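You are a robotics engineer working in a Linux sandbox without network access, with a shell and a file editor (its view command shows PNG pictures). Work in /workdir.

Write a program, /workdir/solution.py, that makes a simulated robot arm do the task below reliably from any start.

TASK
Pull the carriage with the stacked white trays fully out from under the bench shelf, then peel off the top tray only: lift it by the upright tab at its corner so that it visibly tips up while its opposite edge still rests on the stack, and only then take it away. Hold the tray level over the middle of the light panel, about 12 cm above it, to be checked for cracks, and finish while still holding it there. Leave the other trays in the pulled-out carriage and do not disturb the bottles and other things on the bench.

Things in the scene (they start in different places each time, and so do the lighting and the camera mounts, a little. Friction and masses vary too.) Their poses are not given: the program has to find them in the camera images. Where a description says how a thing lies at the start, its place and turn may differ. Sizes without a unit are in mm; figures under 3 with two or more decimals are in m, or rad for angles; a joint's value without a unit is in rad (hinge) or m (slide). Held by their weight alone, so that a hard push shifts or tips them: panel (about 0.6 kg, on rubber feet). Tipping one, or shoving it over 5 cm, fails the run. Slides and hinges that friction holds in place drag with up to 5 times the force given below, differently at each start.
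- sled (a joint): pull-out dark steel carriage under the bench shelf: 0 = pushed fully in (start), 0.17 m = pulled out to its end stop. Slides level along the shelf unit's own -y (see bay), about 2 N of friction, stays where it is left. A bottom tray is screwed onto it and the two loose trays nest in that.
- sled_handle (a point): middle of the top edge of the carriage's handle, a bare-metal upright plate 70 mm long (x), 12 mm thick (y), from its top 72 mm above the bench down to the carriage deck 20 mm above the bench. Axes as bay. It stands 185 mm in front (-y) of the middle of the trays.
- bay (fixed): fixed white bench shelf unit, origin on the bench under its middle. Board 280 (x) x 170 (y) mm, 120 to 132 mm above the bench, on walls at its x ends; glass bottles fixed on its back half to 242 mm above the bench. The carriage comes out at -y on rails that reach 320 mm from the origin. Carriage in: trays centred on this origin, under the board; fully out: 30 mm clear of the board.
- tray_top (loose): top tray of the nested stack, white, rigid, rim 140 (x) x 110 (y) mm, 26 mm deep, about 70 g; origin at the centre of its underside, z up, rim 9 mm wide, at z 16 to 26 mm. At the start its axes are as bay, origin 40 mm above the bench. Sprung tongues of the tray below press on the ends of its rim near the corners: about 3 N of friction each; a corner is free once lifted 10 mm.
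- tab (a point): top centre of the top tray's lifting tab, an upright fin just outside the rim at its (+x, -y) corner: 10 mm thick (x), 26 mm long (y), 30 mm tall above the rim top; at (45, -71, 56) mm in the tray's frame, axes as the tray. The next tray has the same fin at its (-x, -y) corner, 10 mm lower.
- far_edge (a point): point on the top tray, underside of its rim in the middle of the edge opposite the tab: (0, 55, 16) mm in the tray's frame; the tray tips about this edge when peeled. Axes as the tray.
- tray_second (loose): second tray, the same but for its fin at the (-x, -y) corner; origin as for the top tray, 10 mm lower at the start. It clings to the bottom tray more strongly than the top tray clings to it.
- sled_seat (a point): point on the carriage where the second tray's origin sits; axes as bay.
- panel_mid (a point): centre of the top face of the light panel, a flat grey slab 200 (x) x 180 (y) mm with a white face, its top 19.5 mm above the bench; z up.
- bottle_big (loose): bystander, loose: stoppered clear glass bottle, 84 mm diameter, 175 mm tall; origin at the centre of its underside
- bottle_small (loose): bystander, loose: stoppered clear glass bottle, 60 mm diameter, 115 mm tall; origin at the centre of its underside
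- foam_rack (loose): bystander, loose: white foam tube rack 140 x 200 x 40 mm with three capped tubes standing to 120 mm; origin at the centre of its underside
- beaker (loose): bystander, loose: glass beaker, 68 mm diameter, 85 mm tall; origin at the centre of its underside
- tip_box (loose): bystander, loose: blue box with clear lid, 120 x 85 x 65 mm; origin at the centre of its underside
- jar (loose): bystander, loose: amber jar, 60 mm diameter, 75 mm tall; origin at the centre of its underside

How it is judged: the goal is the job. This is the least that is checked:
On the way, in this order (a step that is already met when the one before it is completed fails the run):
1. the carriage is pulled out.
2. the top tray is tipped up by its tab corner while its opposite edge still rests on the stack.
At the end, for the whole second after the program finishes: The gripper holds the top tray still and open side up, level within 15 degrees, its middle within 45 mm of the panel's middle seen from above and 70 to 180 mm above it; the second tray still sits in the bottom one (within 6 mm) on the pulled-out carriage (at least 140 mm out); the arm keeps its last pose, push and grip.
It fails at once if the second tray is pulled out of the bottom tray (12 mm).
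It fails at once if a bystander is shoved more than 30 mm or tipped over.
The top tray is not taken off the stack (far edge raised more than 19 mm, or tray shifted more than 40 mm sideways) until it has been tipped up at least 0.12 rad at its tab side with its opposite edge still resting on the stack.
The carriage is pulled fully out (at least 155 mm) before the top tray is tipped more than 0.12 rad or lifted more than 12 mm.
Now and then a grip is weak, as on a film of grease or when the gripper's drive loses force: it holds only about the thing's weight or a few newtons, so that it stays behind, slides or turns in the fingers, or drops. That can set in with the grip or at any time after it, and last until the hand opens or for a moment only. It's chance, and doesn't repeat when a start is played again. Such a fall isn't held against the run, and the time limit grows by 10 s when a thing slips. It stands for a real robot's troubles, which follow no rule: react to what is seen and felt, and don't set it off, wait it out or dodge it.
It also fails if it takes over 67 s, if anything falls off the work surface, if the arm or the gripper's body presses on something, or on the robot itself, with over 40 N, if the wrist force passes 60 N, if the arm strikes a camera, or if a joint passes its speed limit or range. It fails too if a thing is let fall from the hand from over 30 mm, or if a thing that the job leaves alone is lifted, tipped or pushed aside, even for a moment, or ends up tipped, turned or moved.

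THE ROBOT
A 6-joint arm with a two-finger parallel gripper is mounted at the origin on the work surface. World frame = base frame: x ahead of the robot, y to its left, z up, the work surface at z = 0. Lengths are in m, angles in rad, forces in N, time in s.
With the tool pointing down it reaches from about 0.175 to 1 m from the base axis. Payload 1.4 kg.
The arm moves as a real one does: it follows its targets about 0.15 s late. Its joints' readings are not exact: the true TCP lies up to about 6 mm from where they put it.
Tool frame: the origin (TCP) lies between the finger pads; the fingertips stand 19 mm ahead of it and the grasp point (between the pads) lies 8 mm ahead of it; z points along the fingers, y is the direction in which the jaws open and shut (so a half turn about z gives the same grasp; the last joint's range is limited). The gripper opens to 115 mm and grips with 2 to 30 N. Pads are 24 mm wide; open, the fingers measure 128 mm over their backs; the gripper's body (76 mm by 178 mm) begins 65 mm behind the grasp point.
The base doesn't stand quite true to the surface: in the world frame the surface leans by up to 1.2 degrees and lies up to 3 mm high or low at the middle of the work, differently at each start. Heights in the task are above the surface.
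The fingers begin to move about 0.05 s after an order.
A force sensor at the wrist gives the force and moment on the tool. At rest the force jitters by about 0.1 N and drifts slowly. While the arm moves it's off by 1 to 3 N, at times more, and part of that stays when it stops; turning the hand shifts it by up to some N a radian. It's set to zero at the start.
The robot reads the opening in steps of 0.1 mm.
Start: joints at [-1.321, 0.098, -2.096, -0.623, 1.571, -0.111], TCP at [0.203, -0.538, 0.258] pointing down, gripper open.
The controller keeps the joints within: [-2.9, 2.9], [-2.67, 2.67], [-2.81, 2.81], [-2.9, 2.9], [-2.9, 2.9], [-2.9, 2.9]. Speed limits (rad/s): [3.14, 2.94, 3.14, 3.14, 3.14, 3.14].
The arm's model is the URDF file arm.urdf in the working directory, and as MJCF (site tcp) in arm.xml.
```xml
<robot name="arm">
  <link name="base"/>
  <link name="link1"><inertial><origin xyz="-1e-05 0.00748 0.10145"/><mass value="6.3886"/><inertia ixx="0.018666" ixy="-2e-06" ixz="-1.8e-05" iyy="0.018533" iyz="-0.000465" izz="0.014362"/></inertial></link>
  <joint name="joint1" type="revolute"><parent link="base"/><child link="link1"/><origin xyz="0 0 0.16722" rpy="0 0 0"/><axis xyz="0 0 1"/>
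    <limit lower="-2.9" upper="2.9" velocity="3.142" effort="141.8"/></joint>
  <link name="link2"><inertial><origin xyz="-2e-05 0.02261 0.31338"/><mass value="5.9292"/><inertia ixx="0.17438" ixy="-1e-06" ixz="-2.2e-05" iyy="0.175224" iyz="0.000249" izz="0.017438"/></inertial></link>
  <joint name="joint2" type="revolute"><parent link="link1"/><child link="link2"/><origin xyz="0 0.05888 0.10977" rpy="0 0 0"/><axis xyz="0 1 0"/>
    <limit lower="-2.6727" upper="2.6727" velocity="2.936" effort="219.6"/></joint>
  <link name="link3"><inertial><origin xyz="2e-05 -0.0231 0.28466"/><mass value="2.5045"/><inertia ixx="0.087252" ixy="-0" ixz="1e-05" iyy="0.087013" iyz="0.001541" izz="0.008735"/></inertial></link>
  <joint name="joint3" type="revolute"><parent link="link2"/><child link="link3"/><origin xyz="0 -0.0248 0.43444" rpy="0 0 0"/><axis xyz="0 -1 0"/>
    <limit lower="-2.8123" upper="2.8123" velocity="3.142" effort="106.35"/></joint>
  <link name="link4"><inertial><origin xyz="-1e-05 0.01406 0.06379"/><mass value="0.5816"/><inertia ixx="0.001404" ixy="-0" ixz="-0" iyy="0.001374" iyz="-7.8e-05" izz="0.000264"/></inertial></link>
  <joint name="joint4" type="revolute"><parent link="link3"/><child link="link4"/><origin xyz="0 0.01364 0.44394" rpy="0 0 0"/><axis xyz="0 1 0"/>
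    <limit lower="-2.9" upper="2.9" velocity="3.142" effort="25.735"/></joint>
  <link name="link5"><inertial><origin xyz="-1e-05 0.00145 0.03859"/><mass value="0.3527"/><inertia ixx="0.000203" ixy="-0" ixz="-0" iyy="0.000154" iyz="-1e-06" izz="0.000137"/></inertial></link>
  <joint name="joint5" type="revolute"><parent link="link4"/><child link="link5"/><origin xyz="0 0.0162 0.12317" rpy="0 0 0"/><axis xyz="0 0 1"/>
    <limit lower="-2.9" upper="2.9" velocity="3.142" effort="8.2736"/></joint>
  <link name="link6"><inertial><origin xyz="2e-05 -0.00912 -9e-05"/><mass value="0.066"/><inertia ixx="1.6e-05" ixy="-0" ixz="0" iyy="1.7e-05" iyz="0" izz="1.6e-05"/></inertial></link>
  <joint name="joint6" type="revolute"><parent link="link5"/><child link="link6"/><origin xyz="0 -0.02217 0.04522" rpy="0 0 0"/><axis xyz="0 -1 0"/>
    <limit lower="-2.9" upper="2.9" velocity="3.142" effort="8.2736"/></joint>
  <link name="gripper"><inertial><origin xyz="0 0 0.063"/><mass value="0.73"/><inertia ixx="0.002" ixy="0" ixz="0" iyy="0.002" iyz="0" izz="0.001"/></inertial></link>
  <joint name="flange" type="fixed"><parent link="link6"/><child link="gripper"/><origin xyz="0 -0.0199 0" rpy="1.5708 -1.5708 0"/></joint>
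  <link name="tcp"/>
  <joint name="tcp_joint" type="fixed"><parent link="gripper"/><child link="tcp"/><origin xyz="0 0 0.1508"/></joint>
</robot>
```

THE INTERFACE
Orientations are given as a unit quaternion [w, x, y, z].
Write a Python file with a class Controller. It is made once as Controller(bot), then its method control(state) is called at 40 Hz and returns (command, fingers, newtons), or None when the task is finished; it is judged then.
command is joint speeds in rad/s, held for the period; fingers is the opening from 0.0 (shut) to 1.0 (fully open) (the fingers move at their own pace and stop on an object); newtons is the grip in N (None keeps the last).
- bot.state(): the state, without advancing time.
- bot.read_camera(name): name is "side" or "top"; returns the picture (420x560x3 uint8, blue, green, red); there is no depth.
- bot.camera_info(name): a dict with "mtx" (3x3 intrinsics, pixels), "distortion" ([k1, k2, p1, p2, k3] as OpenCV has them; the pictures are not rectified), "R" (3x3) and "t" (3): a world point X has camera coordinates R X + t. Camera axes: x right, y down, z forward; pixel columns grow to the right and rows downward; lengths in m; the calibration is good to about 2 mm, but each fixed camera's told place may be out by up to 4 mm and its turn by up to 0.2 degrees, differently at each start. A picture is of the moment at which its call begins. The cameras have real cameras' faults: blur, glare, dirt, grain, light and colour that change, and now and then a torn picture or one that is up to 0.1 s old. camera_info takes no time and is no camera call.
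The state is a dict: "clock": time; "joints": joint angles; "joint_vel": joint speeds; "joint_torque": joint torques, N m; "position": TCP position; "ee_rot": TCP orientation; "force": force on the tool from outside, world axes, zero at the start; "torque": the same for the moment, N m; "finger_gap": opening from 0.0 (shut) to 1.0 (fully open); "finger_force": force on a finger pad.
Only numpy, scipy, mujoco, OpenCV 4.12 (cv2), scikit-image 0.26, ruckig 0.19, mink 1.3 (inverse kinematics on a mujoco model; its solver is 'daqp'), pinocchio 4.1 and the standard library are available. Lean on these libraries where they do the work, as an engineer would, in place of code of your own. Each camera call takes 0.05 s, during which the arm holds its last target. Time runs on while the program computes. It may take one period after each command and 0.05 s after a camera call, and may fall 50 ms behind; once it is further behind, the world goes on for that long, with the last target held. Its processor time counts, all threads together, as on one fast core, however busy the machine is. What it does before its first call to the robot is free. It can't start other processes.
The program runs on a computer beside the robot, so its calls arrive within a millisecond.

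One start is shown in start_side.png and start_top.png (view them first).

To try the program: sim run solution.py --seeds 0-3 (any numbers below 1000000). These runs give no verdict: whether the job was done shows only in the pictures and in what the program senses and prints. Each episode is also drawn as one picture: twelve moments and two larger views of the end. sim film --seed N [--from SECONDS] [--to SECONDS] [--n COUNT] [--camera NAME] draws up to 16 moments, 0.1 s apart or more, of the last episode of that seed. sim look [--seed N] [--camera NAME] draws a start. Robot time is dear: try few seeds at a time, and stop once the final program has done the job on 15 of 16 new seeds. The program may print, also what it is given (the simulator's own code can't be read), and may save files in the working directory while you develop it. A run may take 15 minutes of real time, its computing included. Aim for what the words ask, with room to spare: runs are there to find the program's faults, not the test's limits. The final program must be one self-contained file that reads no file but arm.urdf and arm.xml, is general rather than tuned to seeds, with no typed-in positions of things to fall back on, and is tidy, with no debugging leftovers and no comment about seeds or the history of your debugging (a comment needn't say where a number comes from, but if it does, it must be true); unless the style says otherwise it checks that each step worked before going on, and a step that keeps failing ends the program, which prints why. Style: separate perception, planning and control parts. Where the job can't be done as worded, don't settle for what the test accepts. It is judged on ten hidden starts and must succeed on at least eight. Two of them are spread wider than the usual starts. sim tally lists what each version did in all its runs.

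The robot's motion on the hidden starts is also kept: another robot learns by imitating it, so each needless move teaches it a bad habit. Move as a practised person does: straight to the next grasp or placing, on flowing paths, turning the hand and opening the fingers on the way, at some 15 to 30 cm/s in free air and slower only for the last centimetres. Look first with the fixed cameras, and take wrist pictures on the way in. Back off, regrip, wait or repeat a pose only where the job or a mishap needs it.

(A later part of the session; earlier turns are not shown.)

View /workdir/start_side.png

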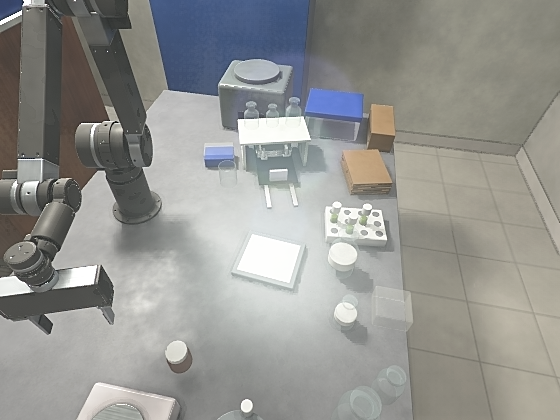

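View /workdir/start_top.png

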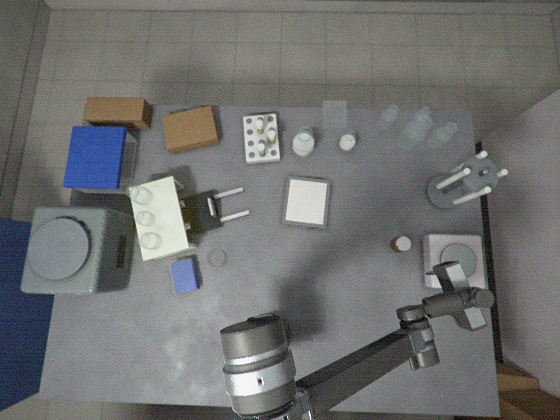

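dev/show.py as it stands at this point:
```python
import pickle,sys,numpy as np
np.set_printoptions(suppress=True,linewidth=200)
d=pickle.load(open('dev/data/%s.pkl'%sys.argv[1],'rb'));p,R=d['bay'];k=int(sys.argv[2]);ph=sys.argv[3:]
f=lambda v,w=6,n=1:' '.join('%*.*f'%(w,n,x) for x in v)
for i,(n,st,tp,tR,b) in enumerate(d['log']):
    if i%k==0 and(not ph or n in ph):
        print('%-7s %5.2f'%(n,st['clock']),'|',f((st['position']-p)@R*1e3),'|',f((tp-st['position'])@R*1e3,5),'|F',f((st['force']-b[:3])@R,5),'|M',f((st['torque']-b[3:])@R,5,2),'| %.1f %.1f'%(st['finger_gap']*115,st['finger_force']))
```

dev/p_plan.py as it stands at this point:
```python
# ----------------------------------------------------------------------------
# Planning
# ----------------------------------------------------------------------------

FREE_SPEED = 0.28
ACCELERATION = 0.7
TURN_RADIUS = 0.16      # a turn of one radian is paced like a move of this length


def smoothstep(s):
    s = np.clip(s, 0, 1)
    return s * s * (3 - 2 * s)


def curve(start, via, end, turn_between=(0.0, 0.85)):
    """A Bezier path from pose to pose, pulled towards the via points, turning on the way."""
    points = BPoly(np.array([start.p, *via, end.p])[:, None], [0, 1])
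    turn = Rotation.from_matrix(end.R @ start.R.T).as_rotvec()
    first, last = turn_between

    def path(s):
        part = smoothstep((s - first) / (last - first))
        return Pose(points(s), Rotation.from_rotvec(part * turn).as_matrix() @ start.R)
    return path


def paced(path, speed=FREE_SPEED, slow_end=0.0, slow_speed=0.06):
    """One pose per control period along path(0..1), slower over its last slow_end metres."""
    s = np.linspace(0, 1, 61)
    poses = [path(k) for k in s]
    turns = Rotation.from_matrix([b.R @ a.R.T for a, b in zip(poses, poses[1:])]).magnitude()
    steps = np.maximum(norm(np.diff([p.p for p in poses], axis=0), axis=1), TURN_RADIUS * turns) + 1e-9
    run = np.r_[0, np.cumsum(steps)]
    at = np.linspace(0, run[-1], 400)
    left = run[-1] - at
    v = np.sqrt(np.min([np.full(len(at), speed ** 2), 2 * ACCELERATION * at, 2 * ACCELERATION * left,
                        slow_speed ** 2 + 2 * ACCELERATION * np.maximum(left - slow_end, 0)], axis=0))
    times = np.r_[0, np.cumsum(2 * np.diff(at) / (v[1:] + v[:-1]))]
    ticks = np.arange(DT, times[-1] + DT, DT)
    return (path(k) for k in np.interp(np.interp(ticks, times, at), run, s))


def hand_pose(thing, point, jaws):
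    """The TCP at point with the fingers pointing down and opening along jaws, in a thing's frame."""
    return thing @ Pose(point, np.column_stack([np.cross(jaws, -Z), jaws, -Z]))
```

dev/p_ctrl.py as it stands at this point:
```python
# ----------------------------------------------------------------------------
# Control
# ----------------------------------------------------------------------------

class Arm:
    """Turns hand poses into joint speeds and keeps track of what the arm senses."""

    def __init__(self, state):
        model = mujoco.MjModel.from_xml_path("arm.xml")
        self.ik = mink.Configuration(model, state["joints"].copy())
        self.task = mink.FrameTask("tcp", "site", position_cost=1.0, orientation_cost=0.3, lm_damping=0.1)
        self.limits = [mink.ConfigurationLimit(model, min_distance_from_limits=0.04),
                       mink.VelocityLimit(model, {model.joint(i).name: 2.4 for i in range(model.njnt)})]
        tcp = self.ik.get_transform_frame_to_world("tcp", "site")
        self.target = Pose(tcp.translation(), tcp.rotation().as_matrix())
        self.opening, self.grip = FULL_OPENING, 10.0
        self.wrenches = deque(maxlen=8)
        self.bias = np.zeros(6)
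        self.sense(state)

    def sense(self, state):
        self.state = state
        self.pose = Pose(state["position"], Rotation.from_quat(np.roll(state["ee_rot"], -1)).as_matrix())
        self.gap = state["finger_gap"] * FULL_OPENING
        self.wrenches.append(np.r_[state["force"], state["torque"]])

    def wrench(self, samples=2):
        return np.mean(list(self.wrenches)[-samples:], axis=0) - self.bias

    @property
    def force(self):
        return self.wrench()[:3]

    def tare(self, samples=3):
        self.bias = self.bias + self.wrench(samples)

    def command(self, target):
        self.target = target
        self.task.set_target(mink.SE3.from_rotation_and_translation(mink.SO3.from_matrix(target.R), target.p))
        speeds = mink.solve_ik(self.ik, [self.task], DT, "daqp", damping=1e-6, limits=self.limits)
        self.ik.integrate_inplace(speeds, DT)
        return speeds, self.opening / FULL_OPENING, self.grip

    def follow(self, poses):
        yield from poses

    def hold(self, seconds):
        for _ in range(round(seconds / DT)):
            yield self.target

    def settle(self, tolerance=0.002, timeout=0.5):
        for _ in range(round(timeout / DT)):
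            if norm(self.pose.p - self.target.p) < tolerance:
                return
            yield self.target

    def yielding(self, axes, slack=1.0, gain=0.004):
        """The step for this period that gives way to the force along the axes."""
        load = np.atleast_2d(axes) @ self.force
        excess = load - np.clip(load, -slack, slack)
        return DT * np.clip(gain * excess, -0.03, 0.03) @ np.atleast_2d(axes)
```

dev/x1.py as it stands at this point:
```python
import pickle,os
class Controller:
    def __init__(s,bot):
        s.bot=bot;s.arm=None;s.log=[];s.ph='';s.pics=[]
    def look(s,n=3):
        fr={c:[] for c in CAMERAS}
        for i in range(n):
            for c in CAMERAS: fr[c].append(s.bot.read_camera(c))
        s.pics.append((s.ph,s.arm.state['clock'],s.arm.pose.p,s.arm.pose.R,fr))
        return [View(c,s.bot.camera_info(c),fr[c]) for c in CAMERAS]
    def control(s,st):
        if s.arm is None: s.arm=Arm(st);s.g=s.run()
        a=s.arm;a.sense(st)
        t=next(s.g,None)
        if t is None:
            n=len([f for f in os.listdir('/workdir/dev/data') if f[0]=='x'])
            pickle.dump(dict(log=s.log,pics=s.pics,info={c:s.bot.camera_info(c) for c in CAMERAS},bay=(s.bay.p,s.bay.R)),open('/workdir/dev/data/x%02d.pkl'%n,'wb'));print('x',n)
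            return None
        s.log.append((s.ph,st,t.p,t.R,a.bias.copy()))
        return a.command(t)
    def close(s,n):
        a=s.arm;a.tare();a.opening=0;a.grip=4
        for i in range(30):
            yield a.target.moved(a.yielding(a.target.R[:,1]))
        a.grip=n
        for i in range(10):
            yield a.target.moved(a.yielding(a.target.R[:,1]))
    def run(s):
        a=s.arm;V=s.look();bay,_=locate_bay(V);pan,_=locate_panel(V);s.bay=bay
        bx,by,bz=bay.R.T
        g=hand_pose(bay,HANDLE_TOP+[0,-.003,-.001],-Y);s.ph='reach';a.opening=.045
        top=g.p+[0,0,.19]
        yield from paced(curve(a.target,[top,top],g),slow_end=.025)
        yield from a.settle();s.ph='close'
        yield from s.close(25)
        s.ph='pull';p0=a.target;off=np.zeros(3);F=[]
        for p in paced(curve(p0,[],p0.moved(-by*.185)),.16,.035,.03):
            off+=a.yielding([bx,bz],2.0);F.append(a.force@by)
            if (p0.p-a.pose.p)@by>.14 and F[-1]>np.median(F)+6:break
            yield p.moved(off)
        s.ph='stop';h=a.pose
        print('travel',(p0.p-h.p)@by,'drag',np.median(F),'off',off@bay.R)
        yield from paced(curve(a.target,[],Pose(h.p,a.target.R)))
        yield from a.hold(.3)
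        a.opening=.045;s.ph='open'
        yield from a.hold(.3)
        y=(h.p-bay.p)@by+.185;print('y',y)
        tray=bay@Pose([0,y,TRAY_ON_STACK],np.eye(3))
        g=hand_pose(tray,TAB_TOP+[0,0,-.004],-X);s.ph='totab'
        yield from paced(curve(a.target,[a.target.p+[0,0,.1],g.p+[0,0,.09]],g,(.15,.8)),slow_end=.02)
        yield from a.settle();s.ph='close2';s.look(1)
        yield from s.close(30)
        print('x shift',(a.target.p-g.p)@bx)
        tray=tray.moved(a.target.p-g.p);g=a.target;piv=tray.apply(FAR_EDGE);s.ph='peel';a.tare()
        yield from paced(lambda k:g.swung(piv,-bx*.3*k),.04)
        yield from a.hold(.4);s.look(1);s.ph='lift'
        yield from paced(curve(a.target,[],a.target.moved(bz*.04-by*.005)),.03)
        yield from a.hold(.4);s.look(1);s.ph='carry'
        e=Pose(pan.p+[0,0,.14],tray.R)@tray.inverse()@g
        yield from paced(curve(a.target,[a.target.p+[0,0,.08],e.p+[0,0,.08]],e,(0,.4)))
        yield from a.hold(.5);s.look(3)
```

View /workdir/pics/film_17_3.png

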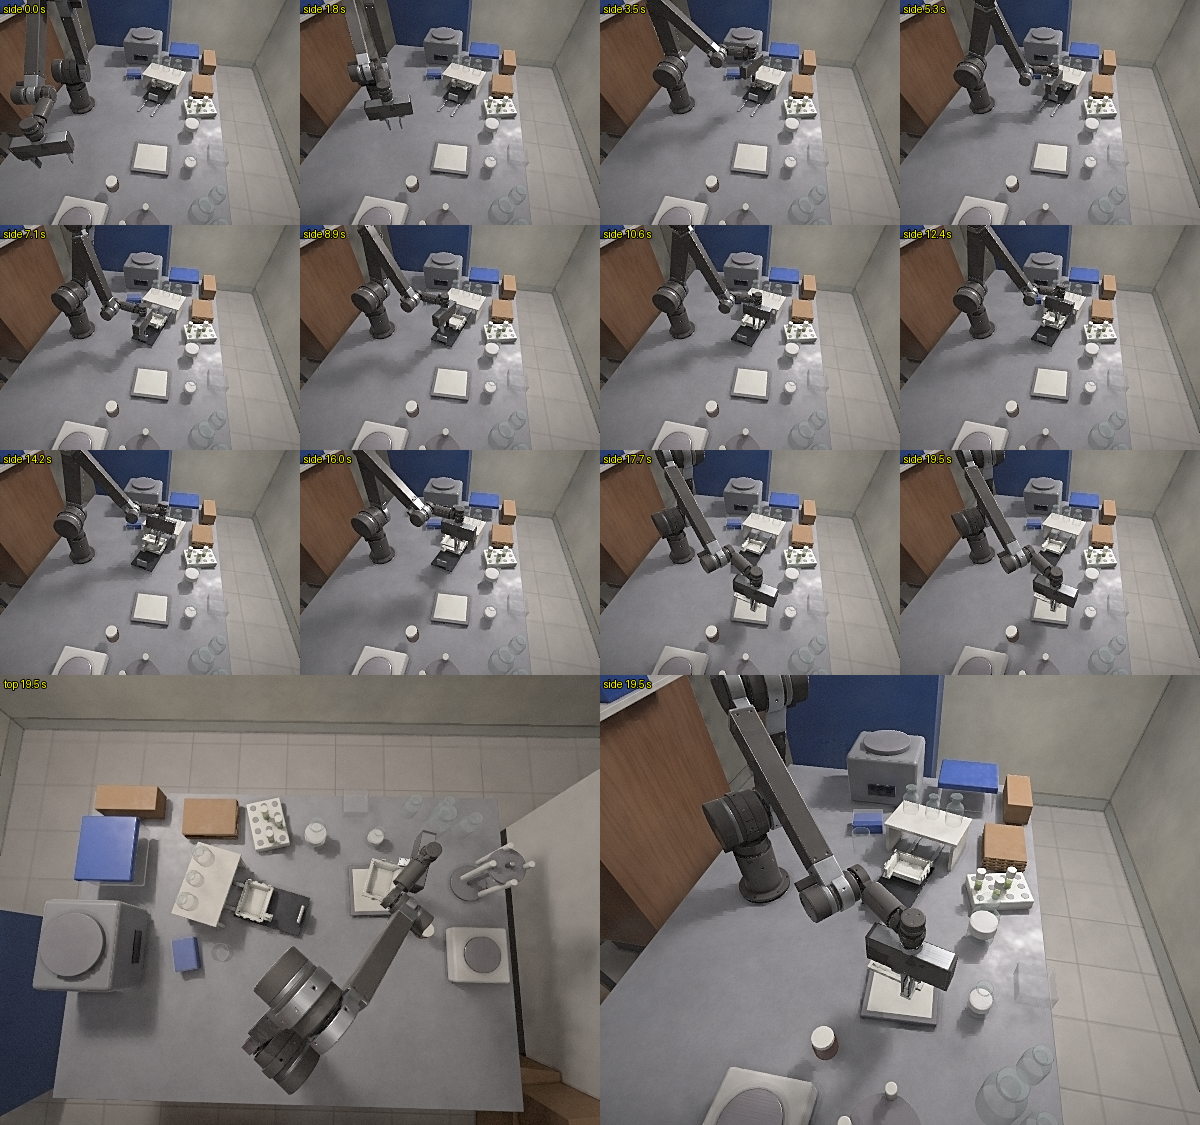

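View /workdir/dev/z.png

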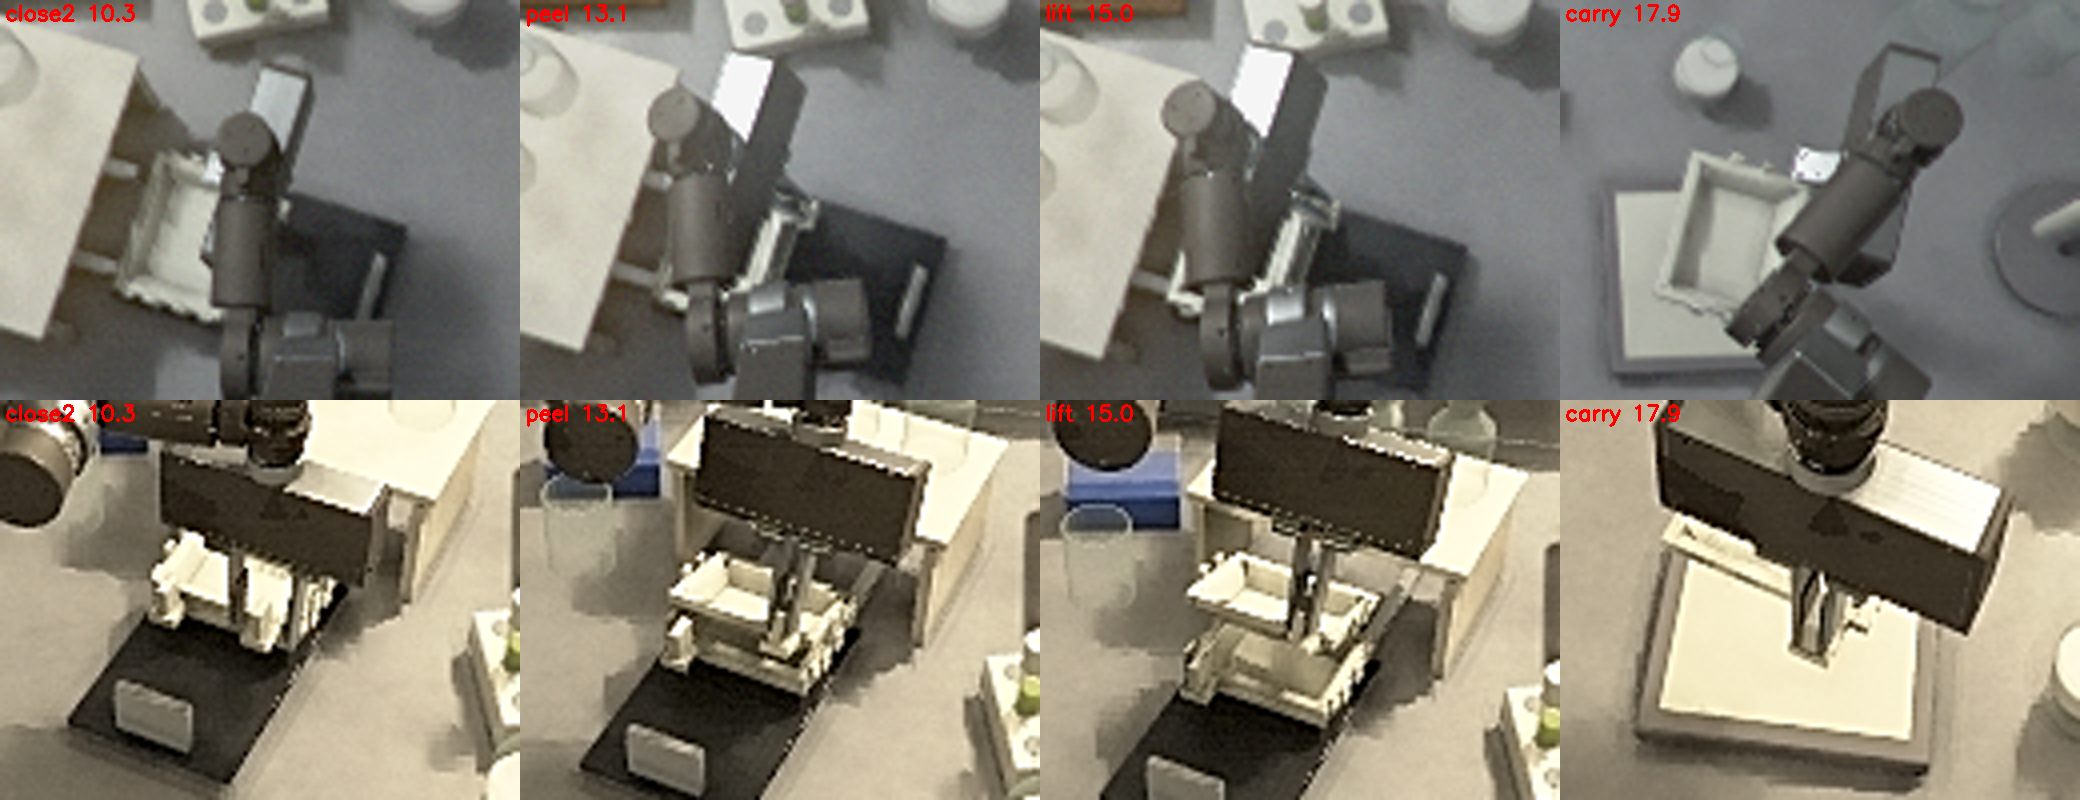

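```bash
cd /workdir; python3 - <<'E'
import re
p='dev/p_plan.py';s=open(p).read()
s=s.replace("TURN_RADIUS = 0.16 ","TURN_RADIUS = 0.11 ").replace("np.maximum(norm(np.diff([p.p for p in poses], axis=0), axis=1), TURN_RADIUS * turns)","np.hypot(norm(np.diff([p.p for p in poses], axis=0), axis=1), TURN_RADIUS * turns)")
open(p,'w').write(s)
p='dev/p_ctrl.py';s=open(p).read()
s=s.replace("2.4 for","2.7 for")
s=s[:s.index("    def yielding")]+'''    def yielding(self, axes, gain):
        """This period's step that gives way to the force along the axes, at gain m/s per N."""
        axes = np.atleast_2d(axes)
        load = axes @ self.force
        return DT * gain * (load - np.clip(load, -1.0, 1.0)) @ axes

    def pinch(self, thickness, newtons):
        """Close lightly on a plate, shift sideways until it is midway between the pads, then grip.

        Returns whether the fingers stopped at the plate's thickness.
        """
        self.tare()
        jaws = self.target.R[:, 1]
        centre = self.target.p
        self.opening, self.grip = 0.0, 3.0
        closed = 0
        for _ in range(round(1.5 / DT)):
            push, spare = self.force @ jaws, self.gap - thickness
            if spare < 0.001:
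                closed += 1
                centre = centre + self.yielding(jaws, 0.0006)
            elif abs(push) > 3.0:
                centre = centre + jaws * ((self.pose.p - centre) @ jaws + np.sign(push) * spare / 2)
            if closed >= 4 and (abs(push) < 2.5 or closed >= 14):
                break
            yield self.target.moved(np.clip((centre - self.target.p) @ jaws, -0.001, 0.001) * jaws)
        self.grip = newtons
        yield from self.hold(0.1)
        return abs(self.gap - thickness) < 0.002


'''
open(p,'w').write(s)
p='dev/x1.py';s=open(p).read()
s=s[:s.index("    def close(")]+'''    def run(s):
        a=s.arm;V=s.look();bay,_=locate_bay(V);pan,_=locate_panel(V);s.bay=bay
        bx,by,bz=bay.R.T
        g=hand_pose(bay,HANDLE_TOP+[0,-.003,-.001],-Y);s.ph='reach';a.opening=.045
        top=g.p+[0,0,.19]
        yield from paced(curve(a.target,[top,top],g),slow_end=.015)
        yield from a.settle();s.ph='close'
        ok=yield from a.pinch(.012,12)
        s.ph='pull';p0=a.target;off=np.zeros(3);F=[]
        for p in paced(curve(p0,[],p0.moved(-by*.19)),.16,.034,.025):
            off+=a.yielding([bx,bz],.00015);F.append(a.force@by)
            if (p0.p-a.pose.p)@by>.14 and F[-1]>np.median(F)+5:break
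            yield p.moved(off)
        s.ph='stop';h=a.pose
        print(ok,'travel',(p0.p-h.p)@by,'drag',np.median(F),'off',off@bay.R)
        a.opening=.045
        yield from paced(curve(a.target,[],Pose(h.p,a.target.R)))
        y=(h.p-bay.p)@by+.185;print('y',y)
        tray=bay@Pose([0,y,TRAY_ON_STACK],np.eye(3))
        g=hand_pose(tray,TAB_TOP+[0,0,-.004],-X);s.ph='totab'
        yield from paced(curve(a.target,[a.target.p+[0,0,.1],g.p+[0,0,.09]],g,(.1,.9)),slow_end=.015)
        yield from a.settle();s.ph='close2'
        ok=yield from a.pinch(.01,30)
        s.look(1)
        print(ok,'x shift',(a.target.p-g.p)@bx)
        tray=tray.moved(a.target.p-g.p);g=a.target;piv=tray.apply(FAR_EDGE-.003*Y);s.ph='peel'
        yield from paced(lambda k:g.swung(piv,-bx*.3*k),.06)
        yield from a.hold(.3);s.look(2);s.ph='lift'
        yield from paced(curve(a.target,[],a.target.moved(bz*.04-by*.005)),.06)
        s.ph='carry'
        e=Pose(pan.p+[0,0,.14],tray.R)@tray.inverse()@g
        yield from paced(curve(a.target,[a.target.p+[0,0,.06],e.p+[0,0,.06]],e,(0,.4)))
        s.ph='hold';yield from a.hold(.8);s.look(3)
        s.ph='weak';a.grip=2;yield from a.hold(1.2);s.look(3)
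'''
open(p,'w').write(s)
E
cat dev/p_head.py dev/p_percep.py dev/p_plan.py dev/p_ctrl.py dev/x1.py > dev/exp.py; sim run dev/exp.py --seeds 1-2; python3 dev/show.py x01 3 close pull stop close2 peel lift hold weak
```

```text
seed 1: ran (18.77 s, 0.22 s of it while the program computed)
  peaks (forces smoothed over 0.04 s; joint_speed as a share of its limit): {'wrist_N': 28.45, 'joint_speed': 0.76}
  printed:
    True travel 0.17086658642050567 drag 7.783743941033921 off [ 1.56462265e-03 -1.03335947e-19 -1.24071377e-04]
    y -0.17033592374862
    True x shift 0.0
    x 2
seed 2: ran (17.73 s, 0.16 s of it while the program computed)
  peaks (forces smoothed over 0.04 s; joint_speed as a share of its limit): {'wrist_N': 21.84, 'joint_speed': 0.76}
  printed:
    True travel 0.16730381343527573 drag 3.3387268102982843 off [ 8.88072827e-04  1.08591482e-20 -9.33298799e-04]
    y -0.1671534185975272
    True x shift -0.0012587724019377158
    x 1
seed 1 drawn, picture: /workdir/pics/film_19_1.png
seed 2 drawn, picture: /workdir/pics/film_19_2.png
2 run
close    4.36 |   -0.2 -187.2   72.8 |   0.2  -0.8  -1.8 |F  -0.3  -0.1  -0.0 |M  0.00  0.00  0.00 | 45.0 0.0
close    4.43 |   -0.0 -187.4   72.2 |   0.0  -0.6  -1.2 |F  -0.0   0.0   0.3 |M  0.00  0.01 -0.01 | 43.8 0.0
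close    4.51 |    0.3 -187.6   72.3 |  -0.3  -0.4  -1.3 |F  -0.2   0.3   0.6 |M -0.01 -0.01 -0.00 | 35.2 0.0
close    4.58 |    0.4 -187.7   72.4 |  -0.4  -0.3  -1.4 |F  -0.0   0.2   0.6 |M -0.01  0.00 -0.01 | 24.0 0.0
close    4.66 |    0.5 -187.3   72.3 |  -0.5   2.3  -1.3 |F  -0.6   2.9   1.0 |M  0.49  0.10 -0.02 | 12.4 1.2
close    4.73 |    0.5 -187.9   72.2 |  -0.5   3.0  -1.2 |F  -3.3  -2.5   4.9 |M -0.41  0.60 -0.07 | 12.2 3.0
close    4.81 |    0.5 -187.3   72.2 |  -0.5   2.4  -1.2 |F  -6.0  -2.7   7.6 |M -0.40  1.10 -0.10 | 12.0 12.0
pull     4.88 |    0.5 -186.7   72.2 |  -0.6  -0.1  -1.2 |F  -5.7  -2.9   7.3 |M -0.37  1.05 -0.10 | 12.0 12.0
pull     4.96 |    0.5 -186.6   72.2 |  -0.6  -6.1  -1.1 |F  -5.9  -2.2   7.1 |M -0.27  1.04 -0.10 | 12.0 12.0
pull     5.03 |    0.5 -187.0   72.2 |  -0.7 -15.6  -0.9 |F  -9.6   5.2  10.6 |M  0.93  1.62 -0.14 | 12.0 12.0
pull     5.11 |    0.6 -191.4   72.1 |  -0.9 -23.1  -0.8 |F -10.8   3.9  13.1 |M  0.87  1.94 -0.18 | 12.0 12.0
pull     5.18 |    0.6 -199.9   72.1 |  -1.0 -26.6  -0.6 |F  -5.0   4.1   6.2 |M  0.88  0.85 -0.19 | 12.0 12.0
pull     5.26 |    0.6 -210.9   72.0 |  -1.0 -27.7  -0.5 |F  -1.2   4.3   3.3 |M  0.82  0.26 -0.18 | 12.0 12.0
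pull     5.33 |    0.7 -222.9   71.9 |  -1.1 -27.7  -0.4 |F   2.1   4.3  -1.9 |M  0.83 -0.43 -0.16 | 12.0 12.0
pull     5.41 |    0.7 -235.5   71.8 |  -1.1 -27.1  -0.3 |F   5.9   4.8  -6.5 |M  0.81 -1.23 -0.16 | 12.0 12.0
pull     5.48 |    0.8 -247.8   71.7 |  -1.1 -26.8  -0.3 |F   7.5   4.5  -8.1 |M  0.82 -1.49 -0.13 | 12.0 12.0
pull     5.56 |    0.9 -259.9   71.6 |  -1.1 -26.6  -0.2 |F   7.6   4.6  -8.3 |M  0.82 -1.58 -0.13 | 12.0 12.0
pull     5.63 |    0.9 -272.0   71.4 |  -1.0 -26.6  -0.2 |F   9.2   4.2  -9.7 |M  0.82 -1.76 -0.14 | 12.0 12.0
pull     5.71 |    0.9 -283.9   71.4 |  -1.0 -26.7  -0.3 |F  14.9   3.7 -16.9 |M  0.81 -2.59 -0.15 | 12.0 11.9
pull     5.78 |    0.8 -295.8   71.4 |  -0.7 -26.8  -0.5 |F  14.0   4.0 -15.6 |M  0.82 -2.56 -0.14 | 12.0 11.9
pull     5.86 |    0.8 -307.7   71.4 |  -0.5 -25.1  -0.6 |F  13.5   3.0 -15.9 |M  0.83 -2.54 -0.14 | 12.0 11.9
pull     5.93 |    0.9 -319.3   71.3 |  -0.4 -19.7  -0.7 |F  11.6   2.3 -14.5 |M  0.75 -2.19 -0.13 | 12.0 11.9
pull     6.01 |    0.9 -329.2   71.1 |  -0.4 -12.4  -0.7 |F   9.2   2.6 -10.9 |M  0.66 -1.71 -0.09 | 12.0 12.0
pull     6.08 |    1.0 -336.2   71.0 |  -0.4  -7.3  -0.7 |F   7.4   2.4  -8.8 |M  0.61 -1.43 -0.07 | 12.0 12.0
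pull     6.16 |    1.0 -340.3   71.0 |  -0.3  -5.1  -0.7 |F   6.7   2.9  -7.2 |M  0.65 -1.18 -0.07 | 12.0 12.0
pull     6.23 |    1.0 -342.8   71.0 |  -0.3  -4.5  -0.7 |F   5.9   2.9  -6.3 |M  0.69 -1.05 -0.09 | 12.0 12.0
pull     6.31 |    1.0 -344.8   71.0 |  -0.3  -4.3  -0.8 |F   4.9   3.2  -5.4 |M  0.70 -0.87 -0.10 | 12.0 12.0
pull     6.38 |    1.1 -346.7   70.9 |  -0.2  -4.3  -0.8 |F   4.0   3.2  -4.6 |M  0.70 -0.74 -0.11 | 12.0 12.0
pull     6.46 |    1.1 -348.5   70.9 |  -0.2  -4.3  -0.8 |F   3.4   3.3  -3.5 |M  0.70 -0.63 -0.12 | 12.0 12.0
pull     6.53 |    1.1 -350.5   70.8 |  -0.2  -4.2  -0.8 |F   3.5   2.9  -2.9 |M  0.71 -0.57 -0.13 | 12.0 12.0
pull     6.61 |    1.1 -352.1   70.8 |  -0.2  -4.5  -0.7 |F  -1.0   8.0   2.8 |M  1.58  0.13 -0.13 | 12.0 12.0
stop     6.68 |    1.1 -352.2   70.7 |  -0.1  -2.5  -0.4 |F  -4.6  15.9   8.3 |M  2.95  0.78 -0.13 | 12.0 12.0
stop     6.76 |    1.0 -354.9   70.9 |   0.2   2.7  -0.2 |F   0.0  -0.8   0.1 |M -0.07  0.03  0.00 | 18.5 0.0
close2   8.63 |   45.1 -238.5   93.1 |  -0.1   0.4  -1.1 |F  -0.2  -0.2   0.2 |M  0.01 -0.01  0.00 | 45.0 0.0
close2   8.71 |   45.3 -238.4   93.2 |  -0.3   0.3  -1.2 |F  -0.1  -0.1   0.3 |M  0.00  0.01 -0.00 | 38.6 0.0
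close2   8.78 |   45.4 -238.4   93.3 |  -0.4   0.2  -1.3 |F  -0.1  -0.1   0.3 |M  0.01 -0.00  0.00 | 27.8 0.0
close2   8.86 |   45.4 -238.3   93.3 |  -0.4   0.1  -1.3 |F  -2.3  -0.6   1.1 |M -0.11  0.42 -0.02 | 16.1 1.1
close2   8.93 |   45.3 -238.4   93.2 |  -1.3   0.2  -1.2 |F  -3.8  -0.8   2.7 |M -0.12  0.71  0.08 | 10.3 3.0
close2   9.01 |   45.3 -238.4   93.2 |  -1.4   0.2  -1.2 |F  -3.5  -0.9   3.5 |M -0.15  0.61  0.06 | 10.3 3.0
close2   9.08 |   45.2 -238.4   93.2 |  -1.3   0.2  -1.2 |F  -2.8  -1.2   4.4 |M -0.21  0.53  0.07 | 10.3 3.0
close2   9.16 |   45.1 -238.4   93.1 |  -1.3   0.2  -1.1 |F  -2.4  -1.5   5.3 |M -0.22  0.48  0.06 | 10.3 3.0
close2   9.23 |   44.9 -238.3   93.1 |  -1.2   0.2  -1.1 |F  -4.1  -1.9   9.0 |M -0.23  0.81  0.36 | 9.9 29.9
peel     9.41 |   44.9 -238.3   93.1 |  -1.2   0.4  -0.5 |F  -4.3  -1.8   8.7 |M -0.21  0.83  0.36 | 9.9 29.9
peel     9.48 |   44.9 -238.3   93.1 |  -1.1   1.3   2.5 |F  -4.7  -1.2   8.0 |M -0.08  0.91  0.35 | 9.9 29.9
peel     9.56 |   44.2 -238.1   93.2 |  -0.5   2.1   5.6 |F  -3.7  -1.1   3.5 |M  0.20  0.78  0.26 | 9.9 29.9
peel     9.63 |   43.2 -237.5   94.3 |   0.5   2.7   7.7 |F  -3.1  -1.9   2.8 |M  0.21  0.51  0.08 | 9.8 30.0
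peel     9.71 |   43.0 -236.4   97.2 |   0.8   2.9   8.0 |F  -2.6  -2.2   2.6 |M  0.12  0.48  0.00 | 9.8 30.0
peel     9.78 |   42.9 -235.2  100.5 |   0.9   3.0   7.8 |F  -3.5  -2.0   1.5 |M -0.01  0.49 -0.03 | 9.8 30.0
peel     9.86 |   42.8 -233.8  103.8 |   0.9   3.1   7.6 |F  -2.9  -1.6   1.0 |M -0.03  0.52 -0.05 | 9.8 30.0
peel     9.93 |   43.0 -232.3  107.1 |   0.7   3.1   7.4 |F  -1.7  -1.1   0.8 |M  0.07  0.24  0.10 | 9.8 30.0
peel    10.01 |   43.2 -230.8  110.3 |   0.6   3.2   7.2 |F  -2.1  -0.6   1.6 |M -0.00  0.28  0.10 | 9.8 30.0
peel    10.08 |   43.2 -229.3  113.4 |   0.5   3.4   7.1 |F  -1.8  -1.1   1.3 |M  0.01  0.30  0.11 | 9.8 30.0
peel    10.16 |   43.2 -227.7  116.4 |   0.6   3.5   7.0 |F  -1.9  -0.8   1.4 |M  0.04  0.30  0.08 | 9.8 30.0
peel    10.23 |   43.2 -226.0  119.4 |   0.6   3.6   6.7 |F  -2.2  -1.3   1.6 |M  0.08  0.32  0.10 | 9.8 30.0
peel    10.31 |   43.2 -224.2  122.2 |   0.6   2.2   4.5 |F  -1.5  -1.1   1.2 |M  0.05  0.34  0.09 | 9.8 30.0
peel    10.38 |   43.3 -222.5  124.7 |   0.4   0.5   2.1 |F  -1.8  -0.5   0.5 |M -0.04  0.28  0.09 | 9.8 30.0
peel    10.46 |   43.4 -221.6  125.9 |   0.3  -0.4   0.8 |F  -1.4  -0.4  -0.6 |M  0.02  0.26  0.07 | 9.8 30.0
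peel    10.53 |   43.3 -221.5  126.2 |   0.4  -0.5   0.6 |F  -1.3   0.7  -0.9 |M  0.29  0.23  0.09 | 9.8 30.0
peel    10.61 |   43.3 -221.6  126.2 |   0.4  -0.5   0.5 |F  -1.8   1.4  -0.6 |M  0.52  0.30  0.06 | 9.8 30.0
lift    10.88 |   43.5 -222.0  126.7 |   0.2  -0.3   2.0 |F  -2.7   1.3  -0.6 |M  0.48  0.51  0.09 | 9.8 30.0
lift    10.96 |   43.4 -222.0  127.0 |   0.3  -0.8   6.1 |F  -2.1   1.1  -1.2 |M  0.39  0.41  0.07 | 9.8 30.0
lift    11.03 |   43.3 -222.3  128.6 |   0.5  -1.1   9.0 |F  -1.4   0.2  -2.1 |M  0.15  0.19  0.04 | 9.8 30.0
lift    11.11 |   43.3 -222.5  132.2 |   0.4  -1.4   9.8 |F  -2.5   0.4  -1.5 |M  0.11  0.36  0.07 | 9.8 30.0
lift    11.18 |   44.1 -223.0  137.6 |  -0.3  -1.5   8.9 |F  -0.2   0.0  -0.4 |M  0.15  0.01  0.00 | 9.8 30.0
lift    11.26 |   44.9 -223.6  143.2 |  -1.1  -1.5   7.7 |F   0.0   0.2  -0.4 |M  0.17 -0.03  0.00 | 9.8 30.0
lift    11.33 |   44.9 -224.3  147.9 |  -1.1  -1.3   7.5 |F  -0.7  -0.0  -0.7 |M  0.17 -0.03  0.02 | 9.8 30.0
lift    11.41 |   44.6 -224.9  152.0 |  -0.8  -1.2   7.9 |F   0.0  -0.0  -0.1 |M  0.17 -0.04  0.00 | 9.8 30.0
lift    11.48 |   44.2 -225.5  155.9 |  -0.5  -1.2   8.5 |F  -0.2   0.2  -0.5 |M  0.17 -0.03 -0.00 | 9.8 30.0
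lift    11.56 |   44.0 -226.1  160.0 |  -0.3  -0.9   6.7 |F   0.0   0.1  -0.5 |M  0.16 -0.04 -0.00 | 9.8 30.0
hold    13.88 |   62.9 -707.1  193.4 |   0.7  -1.9  -3.5 |F  -0.3  -0.1  -0.9 |M -0.09 -0.03 -0.00 | 9.8 30.0
hold    13.96 |   62.8 -707.7  190.3 |   0.8  -1.4  -0.4 |F  -0.1   0.3  -0.8 |M -0.06 -0.03  0.01 | 9.8 30.0
hold    14.03 |   63.1 -707.8  190.1 |   0.5  -1.2  -0.3 |F  -0.1  -0.0  -0.6 |M -0.04 -0.04 -0.00 | 9.8 30.0
hold    14.11 |   63.5 -708.2  190.7 |   0.1  -0.9  -0.8 |F   0.3   0.1  -0.4 |M -0.05 -0.04  0.00 | 9.8 30.0
hold    14.18 |   63.8 -708.4  191.1 |  -0.2  -0.6  -1.3 |F  -0.0   0.1  -0.4 |M -0.06 -0.04  0.00 | 9.8 30.0
hold    14.26 |   63.9 -708.6  191.4 |  -0.3  -0.5  -1.5 |F  -0.0   0.1  -0.4 |M -0.05 -0.03 -0.00 | 9.8 30.0
hold    14.33 |   64.0 -708.6  191.5 |  -0.4  -0.5  -1.6 |F  -0.0   0.3  -0.5 |M -0.06 -0.04  0.00 | 9.8 30.0
hold    14.41 |   64.0 -708.7  191.4 |  -0.4  -0.3  -1.6 |F   0.1   0.1  -0.4 |M -0.05 -0.04 -0.01 | 9.8 30.0
hold    14.48 |   63.9 -708.8  191.3 |  -0.3  -0.2  -1.5 |F  -0.2   0.1  -0.4 |M -0.04 -0.04  0.00 | 9.8 30.0
hold    14.56 |   63.9 -708.9  191.0 |  -0.3  -0.1  -1.2 |F  -0.0   0.1  -0.7 |M -0.05 -0.03 -0.02 | 9.8 30.0
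weak    14.63 |   63.8 -709.0  190.7 |  -0.2  -0.0  -0.9 |F  -0.1   0.2  -0.4 |M -0.05 -0.04 -0.01 | 9.8 30.0
weak    15.01 |   63.7 -709.2  190.5 |  -0.1   0.1  -0.7 |F  -0.0   0.4  -0.4 |M -0.00 -0.02 -0.01 | 9.9 2.0
weak    15.08 |   63.7 -709.1  190.5 |  -0.1   0.1  -0.7 |F  -0.2   0.3  -0.5 |M -0.02 -0.04 -0.00 | 10.1 2.0
weak    15.16 |   63.7 -709.1  190.5 |  -0.1   0.1  -0.6 |F  -0.2   0.3  -0.6 |M -0.03 -0.03 -0.01 | 10.3 2.0
weak    15.23 |   63.7 -709.1  190.5 |  -0.1   0.1  -0.6 |F  -0.1  -0.1  -0.6 |M -0.06 -0.05  0.01 | 10.4 2.0
weak    15.31 |   63.7 -709.1  190.5 |  -0.1   0.1  -0.6 |F  -0.1   0.1  -0.4 |M -0.01 -0.00  0.01 | 10.2 2.0
weak    15.38 |   63.7 -709.1  190.5 |  -0.1   0.1  -0.7 |F  -0.1   0.2  -0.5 |M -0.03 -0.03  0.01 | 10.2 2.0
weak    15.46 |   63.7 -709.2  190.5 |  -0.1   0.1  -0.7 |F   0.0   0.4  -0.6 |M  0.04 -0.05 -0.02 | 10.2 2.0
weak    15.53 |   63.7 -709.1  190.5 |  -0.1   0.1  -0.7 |F  -0.2   0.3  -0.4 |M  0.04 -0.03 -0.01 | 10.2 2.0
weak    15.61 |   63.7 -709.2  190.4 |  -0.1   0.1  -0.6 |F  -0.2   0.3  -0.3 |M  0.01 -0.01  0.00 | 10.2 2.0
weak    15.68 |   63.7 -709.1  190.4 |  -0.1   0.1  -0.5 |F   0.0   0.2  -0.4 |M -0.02 -0.05  0.01 | 10.2 2.0
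weak    15.76 |   63.7 -709.1  190.3 |  -0.1   0.1  -0.5 |F  -0.1   0.2  -0.4 |M -0.03 -0.04 -0.00 | 10.2 2.0
weak    15.83 |   63.7 -709.2  190.4 |  -0.1   0.1  -0.6 |F  -0.1   0.1  -0.3 |M -0.01 -0.03 -0.01 | 10.2 2.0
weak    15.91 |   63.7 -709.2  190.3 |  -0.1   0.1  -0.5 |F  -0.1   0.3  -0.4 |M  0.01 -0.03 -0.01 | 10.2 2.0
weak    15.98 |   63.7 -709.1  190.4 |  -0.1   0.1  -0.5 |F  -0.0   0.3  -0.5 |M  0.02 -0.04 -0.01 | 10.2 2.0
weak    16.06 |   63.7 -709.1  190.4 |  -0.1   0.1  -0.5 |F  -0.1   0.3  -0.3 |M  0.00 -0.03 -0.00 | 10.2 2.0
```

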